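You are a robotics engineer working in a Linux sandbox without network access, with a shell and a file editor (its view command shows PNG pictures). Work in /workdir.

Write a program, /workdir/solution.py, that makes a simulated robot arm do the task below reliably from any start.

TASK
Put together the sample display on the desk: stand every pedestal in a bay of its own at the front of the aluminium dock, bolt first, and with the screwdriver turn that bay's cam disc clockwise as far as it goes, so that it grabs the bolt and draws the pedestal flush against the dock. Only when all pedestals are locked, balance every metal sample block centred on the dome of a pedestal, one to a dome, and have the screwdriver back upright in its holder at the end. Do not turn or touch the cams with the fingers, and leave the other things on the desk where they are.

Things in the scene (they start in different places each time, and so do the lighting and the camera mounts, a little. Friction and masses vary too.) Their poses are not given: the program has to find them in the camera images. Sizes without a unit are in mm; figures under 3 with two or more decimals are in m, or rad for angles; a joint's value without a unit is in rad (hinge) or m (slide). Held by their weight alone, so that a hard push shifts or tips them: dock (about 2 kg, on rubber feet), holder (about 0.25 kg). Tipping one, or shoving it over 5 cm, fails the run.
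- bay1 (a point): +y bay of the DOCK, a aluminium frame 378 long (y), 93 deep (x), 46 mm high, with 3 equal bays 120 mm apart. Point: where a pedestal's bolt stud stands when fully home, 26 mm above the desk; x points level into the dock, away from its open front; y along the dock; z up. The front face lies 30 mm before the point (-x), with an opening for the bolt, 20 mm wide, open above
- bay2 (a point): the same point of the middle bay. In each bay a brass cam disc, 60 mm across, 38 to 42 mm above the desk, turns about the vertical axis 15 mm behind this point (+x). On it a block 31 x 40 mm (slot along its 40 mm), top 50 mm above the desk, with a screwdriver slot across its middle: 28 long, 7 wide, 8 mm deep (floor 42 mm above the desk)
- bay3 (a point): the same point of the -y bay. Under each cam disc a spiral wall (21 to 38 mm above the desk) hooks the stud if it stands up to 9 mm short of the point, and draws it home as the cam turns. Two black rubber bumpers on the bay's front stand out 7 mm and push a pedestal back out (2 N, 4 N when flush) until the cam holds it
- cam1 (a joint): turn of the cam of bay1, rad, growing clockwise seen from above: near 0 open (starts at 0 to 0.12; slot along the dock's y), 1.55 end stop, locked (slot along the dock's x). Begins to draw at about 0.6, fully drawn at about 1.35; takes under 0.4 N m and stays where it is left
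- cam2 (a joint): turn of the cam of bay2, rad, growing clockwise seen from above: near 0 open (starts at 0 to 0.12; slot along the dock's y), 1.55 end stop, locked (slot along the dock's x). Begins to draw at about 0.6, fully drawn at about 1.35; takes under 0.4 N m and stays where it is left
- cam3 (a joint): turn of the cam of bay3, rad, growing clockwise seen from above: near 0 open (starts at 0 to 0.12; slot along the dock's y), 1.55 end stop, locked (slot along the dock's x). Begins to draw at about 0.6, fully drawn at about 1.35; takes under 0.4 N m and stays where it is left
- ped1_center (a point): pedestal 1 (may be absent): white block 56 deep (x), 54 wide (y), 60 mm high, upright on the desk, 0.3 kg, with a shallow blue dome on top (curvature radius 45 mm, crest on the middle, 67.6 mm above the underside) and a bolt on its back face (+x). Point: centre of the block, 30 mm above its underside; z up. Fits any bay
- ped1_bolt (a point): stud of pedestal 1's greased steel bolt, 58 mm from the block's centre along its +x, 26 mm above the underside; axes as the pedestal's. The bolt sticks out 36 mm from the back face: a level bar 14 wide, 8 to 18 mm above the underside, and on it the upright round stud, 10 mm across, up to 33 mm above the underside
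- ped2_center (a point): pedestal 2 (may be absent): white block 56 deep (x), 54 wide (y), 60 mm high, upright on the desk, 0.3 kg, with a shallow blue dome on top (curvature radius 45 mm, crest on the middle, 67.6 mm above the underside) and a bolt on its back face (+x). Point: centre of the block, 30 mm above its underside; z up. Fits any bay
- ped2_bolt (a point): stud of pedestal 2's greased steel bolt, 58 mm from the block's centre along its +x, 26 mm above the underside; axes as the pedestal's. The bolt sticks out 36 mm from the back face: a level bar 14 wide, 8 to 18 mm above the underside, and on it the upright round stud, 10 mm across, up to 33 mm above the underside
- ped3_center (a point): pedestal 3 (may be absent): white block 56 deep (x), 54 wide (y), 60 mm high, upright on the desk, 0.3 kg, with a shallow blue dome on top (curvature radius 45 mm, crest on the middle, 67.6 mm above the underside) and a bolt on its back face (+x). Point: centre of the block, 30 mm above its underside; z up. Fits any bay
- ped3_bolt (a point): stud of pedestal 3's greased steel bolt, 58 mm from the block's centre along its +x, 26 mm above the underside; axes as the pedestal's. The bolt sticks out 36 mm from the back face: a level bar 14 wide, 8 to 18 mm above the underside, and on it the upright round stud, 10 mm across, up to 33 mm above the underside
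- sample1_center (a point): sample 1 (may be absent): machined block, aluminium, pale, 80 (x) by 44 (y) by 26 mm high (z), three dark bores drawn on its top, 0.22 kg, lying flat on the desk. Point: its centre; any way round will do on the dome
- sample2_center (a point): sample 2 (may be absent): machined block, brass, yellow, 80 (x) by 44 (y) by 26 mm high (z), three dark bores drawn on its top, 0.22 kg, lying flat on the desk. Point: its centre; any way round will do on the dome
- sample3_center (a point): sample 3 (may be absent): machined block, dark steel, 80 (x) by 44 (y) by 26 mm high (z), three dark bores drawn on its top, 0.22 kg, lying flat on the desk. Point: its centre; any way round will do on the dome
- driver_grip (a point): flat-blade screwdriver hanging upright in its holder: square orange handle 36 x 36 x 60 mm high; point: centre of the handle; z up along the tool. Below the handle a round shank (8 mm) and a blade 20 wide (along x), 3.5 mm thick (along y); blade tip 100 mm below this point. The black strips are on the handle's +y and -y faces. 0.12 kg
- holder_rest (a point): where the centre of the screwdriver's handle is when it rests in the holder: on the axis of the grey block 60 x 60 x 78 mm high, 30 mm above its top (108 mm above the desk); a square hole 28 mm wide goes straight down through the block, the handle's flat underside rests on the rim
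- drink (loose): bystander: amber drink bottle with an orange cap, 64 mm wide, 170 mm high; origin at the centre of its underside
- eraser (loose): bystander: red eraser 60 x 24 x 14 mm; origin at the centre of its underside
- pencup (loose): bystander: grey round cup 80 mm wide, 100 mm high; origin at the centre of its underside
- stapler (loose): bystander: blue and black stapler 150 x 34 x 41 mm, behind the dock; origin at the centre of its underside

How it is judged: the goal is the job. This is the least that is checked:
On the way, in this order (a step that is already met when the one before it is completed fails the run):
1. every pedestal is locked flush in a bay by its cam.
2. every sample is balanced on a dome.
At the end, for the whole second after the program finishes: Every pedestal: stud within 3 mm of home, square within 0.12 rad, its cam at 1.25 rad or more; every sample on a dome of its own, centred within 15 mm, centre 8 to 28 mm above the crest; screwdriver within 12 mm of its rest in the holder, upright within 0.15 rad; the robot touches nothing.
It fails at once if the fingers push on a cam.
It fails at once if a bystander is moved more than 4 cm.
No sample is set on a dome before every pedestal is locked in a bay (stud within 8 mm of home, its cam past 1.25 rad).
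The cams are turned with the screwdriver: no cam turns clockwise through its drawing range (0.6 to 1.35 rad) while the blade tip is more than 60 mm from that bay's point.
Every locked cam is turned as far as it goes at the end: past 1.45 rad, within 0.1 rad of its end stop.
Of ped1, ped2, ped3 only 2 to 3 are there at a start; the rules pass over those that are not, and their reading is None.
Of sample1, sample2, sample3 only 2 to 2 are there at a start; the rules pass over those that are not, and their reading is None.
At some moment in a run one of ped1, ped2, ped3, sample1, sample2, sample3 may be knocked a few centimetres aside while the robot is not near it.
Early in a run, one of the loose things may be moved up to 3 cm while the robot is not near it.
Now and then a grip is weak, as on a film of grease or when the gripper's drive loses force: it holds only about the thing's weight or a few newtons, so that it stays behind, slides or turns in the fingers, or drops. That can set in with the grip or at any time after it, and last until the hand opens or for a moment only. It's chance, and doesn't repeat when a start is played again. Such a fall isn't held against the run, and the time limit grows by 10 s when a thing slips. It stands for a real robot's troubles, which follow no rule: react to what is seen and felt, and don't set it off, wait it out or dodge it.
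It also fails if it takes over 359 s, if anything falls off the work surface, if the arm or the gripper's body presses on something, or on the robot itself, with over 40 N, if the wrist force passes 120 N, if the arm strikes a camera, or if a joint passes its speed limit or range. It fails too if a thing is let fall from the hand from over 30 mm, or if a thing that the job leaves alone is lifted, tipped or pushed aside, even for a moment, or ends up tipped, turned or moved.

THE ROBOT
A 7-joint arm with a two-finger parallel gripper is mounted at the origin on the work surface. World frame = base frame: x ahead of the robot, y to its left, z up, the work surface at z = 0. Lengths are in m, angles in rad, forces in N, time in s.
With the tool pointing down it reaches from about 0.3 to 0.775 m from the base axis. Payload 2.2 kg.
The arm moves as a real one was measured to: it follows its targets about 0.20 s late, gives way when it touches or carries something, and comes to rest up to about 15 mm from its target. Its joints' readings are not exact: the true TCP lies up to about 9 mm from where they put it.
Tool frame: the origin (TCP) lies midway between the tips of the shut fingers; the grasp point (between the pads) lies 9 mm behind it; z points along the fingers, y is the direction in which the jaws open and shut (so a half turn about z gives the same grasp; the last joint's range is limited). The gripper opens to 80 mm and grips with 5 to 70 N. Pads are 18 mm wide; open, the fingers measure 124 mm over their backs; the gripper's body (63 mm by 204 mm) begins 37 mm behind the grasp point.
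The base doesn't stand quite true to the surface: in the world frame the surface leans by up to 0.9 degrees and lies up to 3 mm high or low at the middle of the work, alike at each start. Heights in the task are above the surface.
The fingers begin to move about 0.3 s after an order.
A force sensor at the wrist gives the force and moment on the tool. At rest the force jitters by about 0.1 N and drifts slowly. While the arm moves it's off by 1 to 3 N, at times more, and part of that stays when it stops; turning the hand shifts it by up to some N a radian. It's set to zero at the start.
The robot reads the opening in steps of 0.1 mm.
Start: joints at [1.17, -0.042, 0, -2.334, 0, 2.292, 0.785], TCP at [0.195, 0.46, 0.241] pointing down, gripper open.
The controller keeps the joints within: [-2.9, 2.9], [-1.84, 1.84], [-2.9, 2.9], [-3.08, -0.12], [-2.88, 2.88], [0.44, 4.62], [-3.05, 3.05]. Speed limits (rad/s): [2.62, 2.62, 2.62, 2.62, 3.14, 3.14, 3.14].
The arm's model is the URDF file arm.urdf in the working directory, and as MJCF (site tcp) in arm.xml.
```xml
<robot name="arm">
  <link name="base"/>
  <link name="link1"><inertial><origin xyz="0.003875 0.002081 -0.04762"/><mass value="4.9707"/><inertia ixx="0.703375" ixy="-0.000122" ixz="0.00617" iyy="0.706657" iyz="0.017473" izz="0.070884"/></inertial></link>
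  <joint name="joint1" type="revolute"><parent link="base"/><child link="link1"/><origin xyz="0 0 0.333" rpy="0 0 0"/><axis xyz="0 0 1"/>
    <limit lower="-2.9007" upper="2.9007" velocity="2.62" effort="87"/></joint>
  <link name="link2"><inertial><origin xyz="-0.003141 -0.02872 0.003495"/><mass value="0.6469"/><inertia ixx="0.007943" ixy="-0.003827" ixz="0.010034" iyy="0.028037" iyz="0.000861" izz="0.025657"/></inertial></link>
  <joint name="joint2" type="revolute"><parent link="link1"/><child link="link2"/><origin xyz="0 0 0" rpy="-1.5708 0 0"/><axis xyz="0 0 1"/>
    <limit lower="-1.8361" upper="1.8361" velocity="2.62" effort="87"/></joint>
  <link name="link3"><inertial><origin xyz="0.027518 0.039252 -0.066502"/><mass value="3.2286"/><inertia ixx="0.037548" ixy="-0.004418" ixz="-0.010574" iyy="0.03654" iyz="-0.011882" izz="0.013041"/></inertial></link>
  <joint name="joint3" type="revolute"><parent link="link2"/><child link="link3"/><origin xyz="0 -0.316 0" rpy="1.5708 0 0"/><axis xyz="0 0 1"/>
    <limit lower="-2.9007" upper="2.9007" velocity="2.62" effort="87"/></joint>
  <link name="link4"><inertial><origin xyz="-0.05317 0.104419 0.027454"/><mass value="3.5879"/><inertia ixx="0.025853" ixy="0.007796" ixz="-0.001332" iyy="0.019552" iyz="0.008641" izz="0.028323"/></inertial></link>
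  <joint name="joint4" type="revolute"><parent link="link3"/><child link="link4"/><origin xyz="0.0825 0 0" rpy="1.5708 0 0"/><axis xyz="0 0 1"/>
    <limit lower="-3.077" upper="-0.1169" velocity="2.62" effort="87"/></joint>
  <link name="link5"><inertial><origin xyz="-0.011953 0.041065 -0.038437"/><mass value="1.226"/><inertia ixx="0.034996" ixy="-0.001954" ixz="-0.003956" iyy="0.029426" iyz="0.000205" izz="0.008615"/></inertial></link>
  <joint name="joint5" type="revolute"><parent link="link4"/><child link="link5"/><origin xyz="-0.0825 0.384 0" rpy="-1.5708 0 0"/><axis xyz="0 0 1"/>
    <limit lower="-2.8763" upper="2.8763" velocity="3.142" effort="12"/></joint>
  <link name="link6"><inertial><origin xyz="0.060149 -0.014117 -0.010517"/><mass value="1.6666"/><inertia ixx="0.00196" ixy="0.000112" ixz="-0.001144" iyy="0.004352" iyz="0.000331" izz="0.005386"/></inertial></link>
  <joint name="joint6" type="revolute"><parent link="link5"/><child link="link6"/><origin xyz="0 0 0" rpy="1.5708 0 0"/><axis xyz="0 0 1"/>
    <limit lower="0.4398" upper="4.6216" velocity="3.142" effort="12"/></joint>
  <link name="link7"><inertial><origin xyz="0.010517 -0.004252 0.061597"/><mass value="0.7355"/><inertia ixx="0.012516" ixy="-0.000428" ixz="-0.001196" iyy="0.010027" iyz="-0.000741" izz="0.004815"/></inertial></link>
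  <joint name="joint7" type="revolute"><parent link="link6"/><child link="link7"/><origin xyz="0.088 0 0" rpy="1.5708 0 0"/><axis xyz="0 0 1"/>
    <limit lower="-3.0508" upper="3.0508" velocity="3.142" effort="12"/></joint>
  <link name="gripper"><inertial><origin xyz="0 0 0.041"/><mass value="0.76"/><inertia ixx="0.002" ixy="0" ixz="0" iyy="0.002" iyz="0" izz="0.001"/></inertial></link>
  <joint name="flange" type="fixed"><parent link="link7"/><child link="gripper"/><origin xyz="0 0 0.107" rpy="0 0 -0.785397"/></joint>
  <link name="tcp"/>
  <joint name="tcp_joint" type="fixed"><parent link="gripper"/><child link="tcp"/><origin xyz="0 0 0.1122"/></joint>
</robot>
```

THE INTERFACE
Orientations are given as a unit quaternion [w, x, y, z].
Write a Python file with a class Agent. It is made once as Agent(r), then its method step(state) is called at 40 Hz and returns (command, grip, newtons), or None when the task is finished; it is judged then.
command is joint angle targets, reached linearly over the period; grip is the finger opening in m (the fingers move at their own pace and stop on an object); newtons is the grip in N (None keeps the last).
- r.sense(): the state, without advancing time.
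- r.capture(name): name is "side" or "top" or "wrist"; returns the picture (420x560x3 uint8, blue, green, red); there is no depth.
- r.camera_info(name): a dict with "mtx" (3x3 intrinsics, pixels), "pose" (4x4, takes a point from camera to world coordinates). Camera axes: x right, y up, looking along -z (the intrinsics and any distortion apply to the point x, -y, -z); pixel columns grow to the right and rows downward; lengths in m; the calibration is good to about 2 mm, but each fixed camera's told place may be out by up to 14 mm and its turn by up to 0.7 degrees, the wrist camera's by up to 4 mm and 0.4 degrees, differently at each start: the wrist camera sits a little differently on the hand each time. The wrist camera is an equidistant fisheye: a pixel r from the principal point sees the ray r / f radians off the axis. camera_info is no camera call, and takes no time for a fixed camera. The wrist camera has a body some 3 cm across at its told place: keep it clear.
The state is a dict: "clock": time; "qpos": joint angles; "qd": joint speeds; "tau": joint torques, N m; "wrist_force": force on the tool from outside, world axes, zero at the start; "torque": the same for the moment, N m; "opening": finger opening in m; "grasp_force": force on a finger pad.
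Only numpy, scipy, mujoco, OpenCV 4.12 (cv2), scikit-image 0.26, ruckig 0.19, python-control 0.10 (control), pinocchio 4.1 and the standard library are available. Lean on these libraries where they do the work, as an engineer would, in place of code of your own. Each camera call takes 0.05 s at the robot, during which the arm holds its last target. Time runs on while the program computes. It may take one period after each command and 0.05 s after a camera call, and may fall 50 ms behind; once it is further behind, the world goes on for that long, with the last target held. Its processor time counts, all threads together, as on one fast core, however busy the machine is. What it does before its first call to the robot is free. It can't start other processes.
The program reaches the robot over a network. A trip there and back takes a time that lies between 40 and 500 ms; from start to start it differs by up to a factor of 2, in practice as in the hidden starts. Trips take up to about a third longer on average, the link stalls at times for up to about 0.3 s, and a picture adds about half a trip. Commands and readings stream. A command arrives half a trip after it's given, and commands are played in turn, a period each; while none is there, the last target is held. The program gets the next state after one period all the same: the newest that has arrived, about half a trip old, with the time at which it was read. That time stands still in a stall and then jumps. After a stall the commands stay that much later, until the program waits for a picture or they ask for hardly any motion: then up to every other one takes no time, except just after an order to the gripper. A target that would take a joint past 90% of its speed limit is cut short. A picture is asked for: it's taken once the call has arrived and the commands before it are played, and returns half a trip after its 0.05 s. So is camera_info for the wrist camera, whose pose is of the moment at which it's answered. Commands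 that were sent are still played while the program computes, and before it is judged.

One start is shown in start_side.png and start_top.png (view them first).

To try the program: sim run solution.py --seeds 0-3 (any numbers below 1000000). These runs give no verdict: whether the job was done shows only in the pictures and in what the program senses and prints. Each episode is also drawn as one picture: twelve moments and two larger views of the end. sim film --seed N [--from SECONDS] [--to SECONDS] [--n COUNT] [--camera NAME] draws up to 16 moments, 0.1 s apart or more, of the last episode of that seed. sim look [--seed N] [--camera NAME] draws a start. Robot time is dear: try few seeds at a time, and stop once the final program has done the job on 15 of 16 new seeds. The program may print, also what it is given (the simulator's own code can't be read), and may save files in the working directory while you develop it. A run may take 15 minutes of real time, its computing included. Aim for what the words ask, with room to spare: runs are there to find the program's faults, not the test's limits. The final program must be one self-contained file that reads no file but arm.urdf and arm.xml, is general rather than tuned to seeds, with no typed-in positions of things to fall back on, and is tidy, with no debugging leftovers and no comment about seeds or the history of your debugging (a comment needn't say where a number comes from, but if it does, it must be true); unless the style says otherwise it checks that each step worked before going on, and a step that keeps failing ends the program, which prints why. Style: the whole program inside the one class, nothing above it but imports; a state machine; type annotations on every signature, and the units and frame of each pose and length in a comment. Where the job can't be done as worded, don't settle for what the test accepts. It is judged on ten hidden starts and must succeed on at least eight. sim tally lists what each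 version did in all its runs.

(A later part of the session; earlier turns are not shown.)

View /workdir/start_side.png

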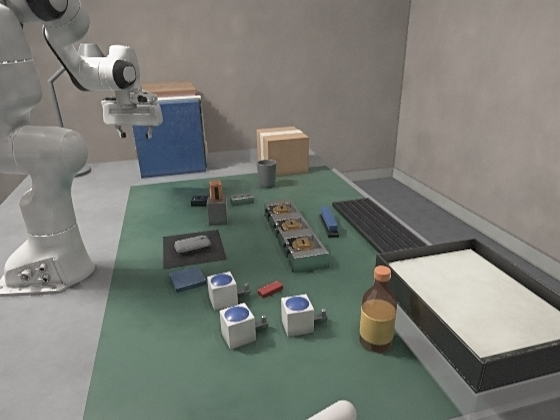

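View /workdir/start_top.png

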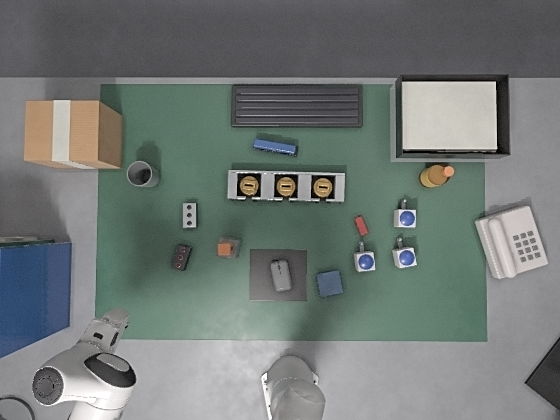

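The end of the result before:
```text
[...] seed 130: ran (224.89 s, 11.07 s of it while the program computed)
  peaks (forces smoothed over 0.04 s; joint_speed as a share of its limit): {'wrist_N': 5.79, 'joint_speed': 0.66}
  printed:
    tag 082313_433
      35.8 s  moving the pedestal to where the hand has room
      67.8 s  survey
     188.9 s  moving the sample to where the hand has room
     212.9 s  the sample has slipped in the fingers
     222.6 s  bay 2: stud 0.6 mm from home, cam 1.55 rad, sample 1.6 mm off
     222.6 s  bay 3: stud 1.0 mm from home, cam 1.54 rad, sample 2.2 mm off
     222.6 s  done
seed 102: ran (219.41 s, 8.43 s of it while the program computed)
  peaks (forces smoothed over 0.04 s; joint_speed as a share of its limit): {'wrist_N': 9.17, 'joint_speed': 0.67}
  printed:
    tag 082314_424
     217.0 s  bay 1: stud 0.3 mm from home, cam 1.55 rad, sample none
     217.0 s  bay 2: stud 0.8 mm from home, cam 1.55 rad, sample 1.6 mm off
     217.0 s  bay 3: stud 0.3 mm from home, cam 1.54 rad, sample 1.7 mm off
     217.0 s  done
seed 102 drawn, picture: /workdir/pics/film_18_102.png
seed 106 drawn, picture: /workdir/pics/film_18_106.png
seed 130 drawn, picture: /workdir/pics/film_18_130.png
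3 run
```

```bash
cd /workdir; cut -c1-170 data/082313_433.log | grep -vE "slot \[|dock \[|align"; sim tally | tail -3
```

View /workdir/pics/film_18_130.png

```text
   0.1 s  calibrate
      8.2 [v3] mount [ 2.303  2.985 -0.001] [-0.106  0.13   0.001]
      8.2 [v3] caps [35, 7, -6] [0.93, 0.72, 0.71, 0.7, 0.54, 0.52, 0.52, 0.51]
      8.2 [v3] things {'pedestal': [array([ 396. , -234. ,    6. ,    0. ,    0. ,   14.3]), array([ 552., -406.,    6.,    0.,    0.,    0.])], 'sample': [array([486. , 
   8.2 s  fetch pedestal
     13.4 [v5] locate pedestal [ 396.  -234.     6.     0.     0.    14.3] [ 392.4 -234.4    6.1   -0.     0.    13.8] 1.0
     15.2 [v6] grasp pedestal [ 392.3 -233.5    5.7   -0.     0.1   13.6] 0.921 [ 0.  0. 30.  0.  0.  0.]
     18.2 [v7] closed 0.054 [  0.1   0.  -30.3   0.    0.    0. ] [ -0.3   0.3 -30.2  -0.1   0.    0.2] 0.824
     19.3 [v8] grip [-0.301  0.018 -0.041  0.526] 0.917
  19.3 s  seat pedestal
     22.6 [v9] rescan [-0.224 -0.032  0.022  0.434] 0.593 0.611
     22.6 [v9] grip [-0.254 -0.057  0.113  0.635] 0.611
     26.3 [v9] touch the desk in front of the bay True [-0.413 -0.387 -0.322 -0.471] [-0.259 -0.055  2.224  0.062  0.051  0.019]
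     27.2 [v10] grip [-0.04  -0.122  0.428  0.663] 0.741
     32.9 [v11] ped [-7.259  0.297  0.028] -0.006 1.0
  32.9 s  fetch pedestal
     35.8 [v13] locate pedestal [ 552.  -406.     6.3    0.     0.     0. ] [ 548.3 -408.6    6.5   -0.     0.    -2.5] 0.986
  35.8 s  moving the pedestal to where the hand has room
     35.8 [v13] slide [-0.021  0.021  0.   ] [ 0.548 -0.409  0.037  2.847] [ 548.3 -408.6    6.5    0.     0.    -2.5]
     48.5 [v15] locate pedestal [ 527.1 -387.4    6.5    0.     0.    -2.5] [ 527.4 -390.1    6.4   -0.     0.    -2.7] 0.993
     50.3 [v16] grasp pedestal [ 527.5 -389.2    5.9   -0.     0.1   -2.7] 0.913 [-9.  0. 30.  0.  0.  0.]
     53.3 [v17] closed 0.054 [  9.8   0.  -30.3   0.    0.    0. ] [  9.5   0.6 -30.1  -0.1   0.    0.1] 0.889
     54.4 [v18] grip [-0.203  0.014 -0.013  0.439] 0.954
  54.4 s  seat pedestal
     57.7 [v19] grip [-0.153 -0.031  0.4    0.731] 0.889
     61.2 [v19] touch the desk in front of the bay True [ 0.461  0.122 -0.84  -2.073] [-0.405  0.182  2.186  0.094  0.067  0.011]
     62.2 [v20] grip [-0.132 -0.104  0.278  0.537] 0.88
     67.8 [v21] ped [-7.016 -0.693  0.037] 0.005 0.96
  67.8 s  survey
     70.5 [v22] things {'pedestal': [array([478. , -28. ,   6.3,   0. ,   0. ,  -7.2]), array([ 534. , -158. ,    6.3,    0. ,    0. ,    0. ])], 'sample': [array([486. ,
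  70.5 s  inspect
     75.8 [v23] ped [-6.961 -1.073  0.058] -0.002 0.95
  75.8 s  fetch pedestal
     77.9 [v25] locate pedestal [478.  -28.    6.3   0.    0.   -7.2] [477.3 -25.3   5.9  -0.    0.   -9.8] 0.993
     79.7 [v26] grasp pedestal [477.3 -25.1   5.4  -0.    0.   -9.7] 0.921 [ 0.  0. 30.  0.  0.  0.]
     83.0 [v27] closed 0.054 [  0.    0.  -30.4   0.    0.    0. ] [ -0.5   0.1 -30.1  -0.   -0.    0.3] 0.852
     84.1 [v28] grip [-0.236  0.054 -0.147  0.215] 0.843
  84.1 s  seat pedestal
     86.7 [v29] rescan [-0.153  0.047  0.539  0.972] 0.676 0.63
     86.7 [v29] grip [-0.219  0.077 -0.062  0.318] 0.63
     90.5 [v29] touch the desk in front of the bay True [ 0.139  0.645 -0.137 -2.954] [-0.825  0.047  2.74  -0.065  0.207 -0.013]
     91.4 [v30] rescan [ 0.095 -0.03   0.186  0.203] 0.694 0.685
     91.4 [v30] grip [ 0.116 -0.03   0.378  0.396] 0.685
     97.5 [v31] ped [-7.091  0.613  0.049] -0.003 0.98
     97.5 [v31] ped [-7.052 -0.956  0.075] 0.002 0.96
  97.5 s  fetch driver
    100.0 [v33] locate driver [390.  192.    6.3   0.    0.   28.6] [390.9 196.7   5.6  -0.   -0.   30.2] 1.0
    100.0 [v33] holder [390.5 196.5   5.5  -0.   -0.   10.9] 0.88
    102.2 [v35] grasp driver [390.7 197.    4.8  -0.    0.   30.1] 1.0 [ -0.  -0. 100.   0.   0.   0.]
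    105.5 [v36] closed 0.036 [   0.1    0.  -100.     0.     0.     0. ] [ -0.2  -0.4 -98.    0.   -0.2   0.1] 0.848
    106.8 [v37] grip [-0.382  0.178 -0.466  0.776] 0.979
 107.4 s  lock cam
    110.8 [v38] grip [-0.356  0.296 -0.769  0.418] 0.979
    110.8 [v38] blade [ -0.227   0.219 -90.055] 0.926
    112.4 [v39] grip [-0.294  0.157 -0.589  0.364] 0.979
    112.4 [v39] recheck [ 0.575 -0.111 -0.335  1.781]
    114.2 [v39] touch the slot's floor True [ 0.459 -0.079  1.572 -1.717] [-0.165 -0.013  2.03   0.02   0.105 -0.002]
    120.0 [v39] turned True 1.855 [-0.558 -0.262  0.418  0.074 -0.039  0.451]
    122.4 [v40] grip [-0.3    0.163 -0.669  0.386] 0.979
 122.4 s  lock cam
    125.1 [v41] grip [-0.275  0.118 -0.583  0.385] 0.915
    125.1 [v41] blade [ -0.26    0.358 -90.068] 0.957
    126.1 [v42] grip [-0.242  0.176 -0.529  0.321] 0.936
    126.1 [v42] recheck [ 0.099  0.292 -0.088  0.734]
    127.7 [v42] touch the slot's floor True [-0.093 -0.243  1.481 -0.792] [-0.169  0.008  2.137  0.021  0.119 -0.005]
    133.5 [v42] turned True 1.858 [ 0.125  1.068 -0.188  0.293 -0.162  0.422]
    135.9 [v43] grip [-0.29   0.218 -0.469  0.526] 0.894
 135.9 s  lock cam
 135.9 s  return driver
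    138.6 [v44] grip [-0.448  0.199 -0.637  1.026] 0.979
    138.6 [v44] holder [390.8 197.1   5.4   0.   -0.   10.9] 0.887
    142.9 [v44] touch the holder's rim True [ 0.214  0.207  1.353 -1.872] [-0.531 -0.31   2.006 -0.001  0.164 -0.004]
    145.1 [v45] driver rests [ 1.3 -0.6 -0.1 -0.   0.1 -0.1] 1.0
    147.0 [v46] ped [ 0.028  3.031 -0.034] 0.0 1.0
    147.0 [v46] ped [ 0.042  2.708 -0.016] 0.0 0.97
 147.0 s  centre pedestal
    151.5 [v47] tap 10.0 2.216 [0.008 0.186 0.209]
    152.4 [v48] tap 10.0 0.342 [-0.056 -1.774  0.188]
 153.1 s  centre pedestal
    157.8 [v49] tap 10.0 2.978 [-0.507 -0.702  0.118]
    158.5 [v50] tap 10.0 1.476 [-0.678 -2.206  0.22 ]
    159.1 [v51] tap 10.0 -0.569 [-0.888 -4.143  0.367]
    162.6 [v52] ped [-0.079  0.629 -0.027] 0.0 1.0
    162.6 [v52] ped [-0.473 -0.93   0.005] 0.0 0.93
 162.6 s  fetch sample
    166.1 [v54] locate sample [486.  444.    6.3   0.    0.  -14.3] [488.5 447.    2.6   0.    0.  -17.8] 0.948
    168.3 [v55] grasp sample [488.4 447.1   6.8  -0.   -0.1 -17.1] 0.91 [-0.  0.  8.  0.  0.  0.]
    171.5 [v56] closed 0.044 [ 0.5  0.  -8.5  0.   0.   0. ] [ 0.2 -0.4 -7.7 -0.  -0.1 -0. ] 1.0
    172.5 [v57] grip [-0.037  0.004 -0.332 -0.581] 0.989
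 172.5 s  balance sample
    177.2 [v58] grip [-0.173  0.128 -0.347 -0.515] 0.978
    181.9 [v58] touch the dome True [ 0.245  0.162 -0.112 -0.93 ] [-0.528  0.499  1.016  0.02   0.05   0.003]
    181.9 [v58] on dome [ 0.245  0.161 -0.112 -0.93 ]
    185.1 [v59] ped [-0.046  0.583 -0.046] 0.0 1.0
    185.1 [v59] sample [ 2.1  0.1  0.3 -2.  -0.4  2.3] 0.91
 185.1 s  fetch sample
    188.9 [v61] locate sample [414.  316.    6.3   0.    0.  -14.3] [416.9 321.5   1.3  -0.    0.  -15.4] 0.985
 188.9 s  moving the sample to where the hand has room
    188.9 [v61] push 0.03 -1 1.571
    201.8 [v63] locate sample [388.  329.4   1.3   0.    0.  -15.4] [381.1 331.    1.6   0.    0.  -15. ] 0.91
    204.0 [v64] grasp sample [381.  331.3   5.5  -0.   -0.1 -14.9] 0.858 [-9. 14.  8.  0.  0.  0.]
    207.1 [v65] closed 0.044 [ 9.7 -0.  -8.4  0.   0.   0. ] [ 9.8 -0.4 -7.4 -0.   0.1 -0.7] 0.925
    208.2 [v66] grip [-0.058 -0.011  0.13   0.531] 0.972
 208.2 s  balance sample
    212.9 [v67] grip [ 0.399  0.48  -2.801  4.68 ] 0.874
 212.9 s  the sample has slipped in the fingers
    216.2 [v67] touch the dome True [-0.133 -0.286  0.233  1.352] [ 0.033 -0.285  1.182  0.003  0.03  -0.   ]
    216.2 [v67] on dome [-0.134 -0.288  0.233  1.342]
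    219.2 [v68] sample [ 1.2 -0.7  1.4  0.2 -1.1  1.1] 0.918
    219.2 [v68] sample [ 1.8  0.2  0.3 -1.8  0.6  1.8] 0.903
 219.2 s  confirm
    222.6 [v69] sample [ 1.4 -0.8  1.6 -0.1  0.4  1. ] 0.91
    222.6 [v69] sample [ 2.1  0.3  0.4 -1.8 -0.2  2.2] 0.881
 222.6 s  bay 2: stud 0.6 mm from home, cam 1.55 rad, sample 1.6 mm off
 222.6 s  bay 3: stud 1.0 mm from home, cam 1.54 rad, sample 2.2 mm off
 222.6 s  done
version 7, dev/run.py: 3 runs, on seeds 8-10; peak wrist force 6 N, highest fall 0 mm, largest shift of a thing to be left alone 0 mm
version 8, dev/run.py: 3 runs, on seeds 102,106,130; peak wrist force 9 N, highest fall 0 mm, largest shift of a thing to be left alone 0 mm
The program as it stands hasn't run.
```

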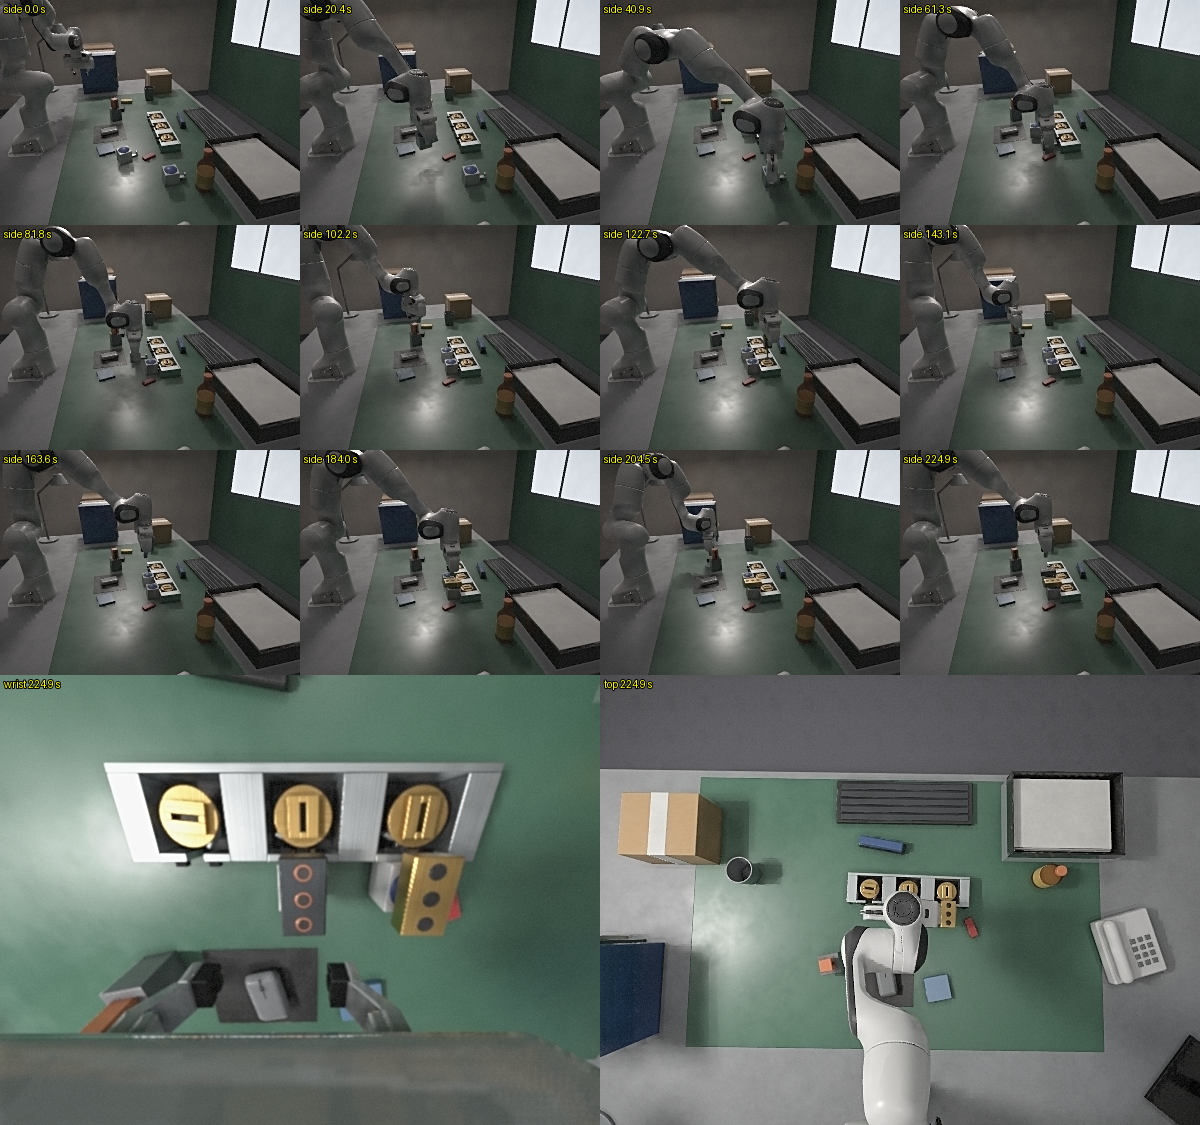

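```bash
cd /workdir; rm -f data/08*; cat dev/run.py > dev/ia.py; cat >> dev/ia.py <<'EOF'
B2=Agent
class Agent(B2):
    # pretend a pedestal stands in bay 1, so that its cam is shut on nothing
    fake=True
    def _read_pedestal(s,v,bay):
        if s.fake and bay is s.bays[0] and sum(b.pedestal is not None for b in s.bays[1:])==2: bay.pedestal=s._pose((-.065,bay.y,0))
        else: B2._read_pedestal(s,v,bay)
    def _free_bays(s): return [b for b in B2._free_bays(s) if not(s.fake and b is s.bays[0])]
    def _fit(s,v,e,*a):
        p,u=B2._fit(s,v,e,*a)
        return p,(1. if s.fake and s.held is not None and e is s.edges['top'] else u)
    def _leave_slot(s,*a,**k):
        yield from B2._leave_slot(s,*a,**k)
        if s.fake and s.bay is s.bays[0]: s.fake=False; s.bay.pedestal=None
EOF
cat dev/run.py > dev/ib.py; cat >> dev/ib.py <<'EOF'
B2=Agent
class Agent(B2):
    # let the load go in mid-carry, once for a pedestal and once for a sample
    did=(); n=0
    def inject(s,o):
        if o is None: return o
        h=s.held
        if h is not None and h.kind!='driver' and h.kind not in s.did and np.linalg.norm(s.spot[:2]-h.taken_at[:2])>.07:
            s.did+=(h.kind,); s.n=24; s.w=h.width+.006; print(f"{s.state['clock']:6.1f} s  INJECT drop")
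        if s.n: s.n-=1; return o[0],s.w,o[2]
        return o
EOF
cat dev/run.py > dev/ic.py; cat >> dev/ic.py <<'EOF'
B2=Agent
class Agent(B2):
    # one failed check while each kind of load is held
    did=()
    def _touch_down(s,*a):
        yield from B2._touch_down(s,*a)
        if s.held.kind not in s.did:
            s.did+=(s.held.kind,); raise RuntimeError('INJECT')
EOF
(sim run dev/ia.py --seeds 104 > a.txt 2>&1 &  sleep 2; sim run dev/ib.py --seeds 103 > b.txt 2>&1 & sleep 2; sim run dev/ic.py --seeds 110 > c.txt 2>&1; wait); cat a.txt b.txt c.txt
```

```text
seed 104: ran (257.27 s, 9.05 s of it while the program computed)
  peaks (forces smoothed over 0.04 s; joint_speed as a share of its limit): {'wrist_N': 8.85, 'joint_speed': 0.68}
  printed:
    tag 082847_425
     106.5 s  lock cam failed: the cam has only turned to 1.55 rad
     107.2 s  recover
     107.8 s  open cam
     254.7 s  bay 1: stud 1.1 mm from home, cam 1.55 rad, sample none
     254.7 s  bay 2: stud 1.2 mm from home, cam 1.55 rad, sample 0.8 mm off
     254.7 s  bay 3: stud 0.3 mm from home, cam 1.55 rad, sample 1.4 mm off
     254.7 s  done
seed 104 drawn, picture: /workdir/pics/film_19_104.png
1 run
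seed 103: ran (106.09 s, 16.85 s of it while the program computed)
  peaks (forces smoothed over 0.04 s; joint_speed as a share of its limit): {'wrist_N': 4.72, 'joint_speed': 0.68}
  printed:
    tag 082849_423
      20.7 s  INJECT drop
      22.0 s  seat pedestal failed: the pedestal slipped out
      22.9 s  recover
      25.1 s  survey
      56.0 s  survey
      64.2 s  fetch pedestal failed: a pedestal is neither in a bay nor standing on the desk
      65.2 s  recover
      66.6 s  survey
      74.2 s  fetch pedestal failed: a pedestal is neither in a bay nor standing on the desk
      75.1 s  recover
      76.5 s  survey
      84.0 s  fetch pedestal failed: a pedestal is neither in a bay nor standing on the desk
      84.9 s  recover
      86.3 s  survey
      93.9 s  fetch pedestal failed: a pedestal is neither in a bay nor standing on the desk
      94.8 s  recover
      96.1 s  survey
     103.6 s  fetch pedestal failed: a pedestal is neither in a bay nor standing on the desk
     104.5 s  giving up: 'fetch pedestal' failed 5 times, last because a pedestal is neither in a bay nor standing on the desk
seed 103 drawn, picture: /workdir/pics/film_20_103.png
1 run
seed 110: ran (246.63 s, 12.71 s of it while the program computed)
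  peaks (forces smoothed over 0.04 s; joint_speed as a share of its limit): {'wrist_N': 9.4, 'joint_speed': 0.68}
  printed:
    tag 082852_430
      25.8 s  seat pedestal failed: INJECT
      26.5 s  recover
      33.3 s  survey
     103.2 s  lock cam failed: INJECT
     104.0 s  recover
     180.8 s  balance sample failed: INJECT
     181.6 s  recover
     190.1 s  survey
     244.3 s  bay 2: stud 0.3 mm from home, cam 1.55 rad, sample 1.2 mm off
     244.3 s  bay 3: stud 0.7 mm from home, cam 1.54 rad, sample 0.8 mm off
     244.3 s  done
seed 110 drawn, picture: /workdir/pics/film_21_110.png
1 run
```

View /workdir/pics/film_20_103.png

```bash
cd /workdir; head -32 data/082849_423.log | cut -c1-250; sim film --seed 103 --from 20 --to 24 --n 12
```

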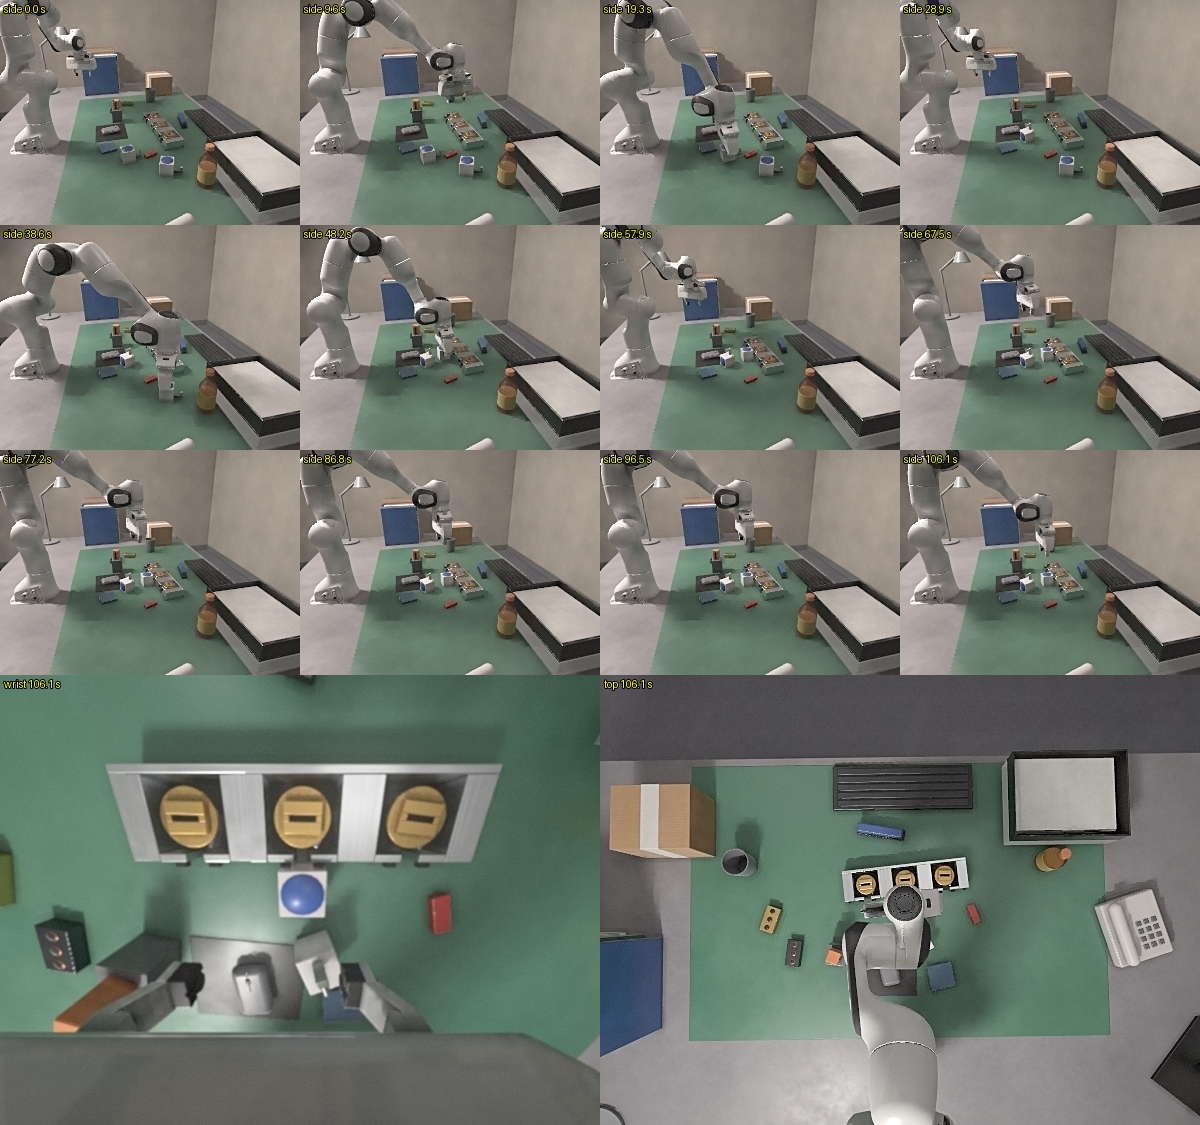

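```text
   0.1 s  calibrate
      8.3 [v3] mount [1.717 1.856 0.   ] [ 0.048  0.051 -0.   ]
      8.3 [v3] caps [40, 6, -4] [0.83, 0.72, 0.71, 0.7, 0.55, 0.51]
      8.3 [v3] things {'pedestal': [array([ 544. , -366. ,    6.3,    0. ,    0. ,  -21.5]), array([ 402. , -248. ,    6.3,    0. ,    0. ,    7.2])], 'sample': [array([486. , 424. ,   6.3,   0. ,   0. , -20.1]), array([392. , 314. ,   6.3,   0. ,   
   8.3 s  fetch pedestal
     13.4 [v5] locate pedestal [ 402.  -248.     6.3    0.     0.     7.2] [ 396.3 -247.2    6.5   -0.     0.1    7.6] 0.993
     15.2 [v6] grasp pedestal [ 396.1 -246.     5.8   -0.     0.     7.5] 0.961 [ 0.  0. 30.  0.  0.  0.]
     18.4 [v7] closed 0.054 [  0.2   0.  -30.4   0.    0.    0. ] [ -0.1   0.6 -30.4  -0.1   0.   -0.2] 0.787
     19.5 [v8] grip [-0.175 -0.005  0.121  0.46 ] 0.889
  19.5 s  seat pedestal
  20.7 s  INJECT drop
  22.0 s  seat pedestal failed: the pedestal slipped out
  22.9 s  recover
  25.1 s  survey
     27.8 [v9] things {'pedestal': [array([ 544. , -366. ,    6.3,    0. ,    0. ,  -21.5])], 'sample': [array([496. , 386. ,   6.3,   0. ,   0. , -20.1]), array([392. , 314. ,   6.3,   0. ,   0. ,  -8.6])]} {'cap': array([ 666. , -462. ,    6.3,    
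  27.8 s  inspect
     32.9 [v10] dock [595.2 -31.1   6.3  -0.4  -0.3   4.4] 0.993
     32.9 [v10] slot [-0.   0.  -0.  -0.  -0.  -0.8] 1.0
     32.9 [v10] slot [-0.2 -0.   0.   0.  -0.  -0.6] 1.0
     32.9 [v10] slot [-0.1 -0.1  0.   0.  -0.  -6.4] 1.0
  32.9 s  fetch pedestal
     35.5 [v12] locate pedestal [ 544.  -366.     6.3    0.     0.   -21.5] [ 538.  -369.1    6.8   -0.     0.   -24. ] 0.978
     37.5 [v13] grasp pedestal [ 538.5 -367.9    6.    -0.1   -0.1  -24.2] 0.827 [ 0.  0. 30.  0.  0.  0.]
     40.6 [v14] closed 0.054 [  0.5  -0.  -30.9   0.    0.    0. ] [  0.3   0.6 -30.2  -0.1   0.    0.2] 0.861
     41.7 [v15] grip [-0.083  0.001  0.026  0.253] 0.806
  41.7 s  seat pedestal
     45.5 [v16] grip [-0.074  0.026  0.012  0.077] 0.861
     45.5 [v16] dock [595.3 -30.6   6.2  -0.5  -0.4   4.5] 0.939
     46.7 [v16] align (array([-0.3, -0.2,  0. , -0.2]), 1)
     49.6 [v16] touch the desk in front of the bay True [ 0.312  0.117 -0.125  2.517] [-0.766  0.198  2.363  0.077  0.167  0.011]
     50.6 [v17] grip [ 0.026 -0.081  0.277  0.273] 0.861
     50.6 [v17] dock [595.2 -30.2   6.1  -0.5  -0.6   4.5] 0.888
picture: /workdir/pics/part_2_103.png
```

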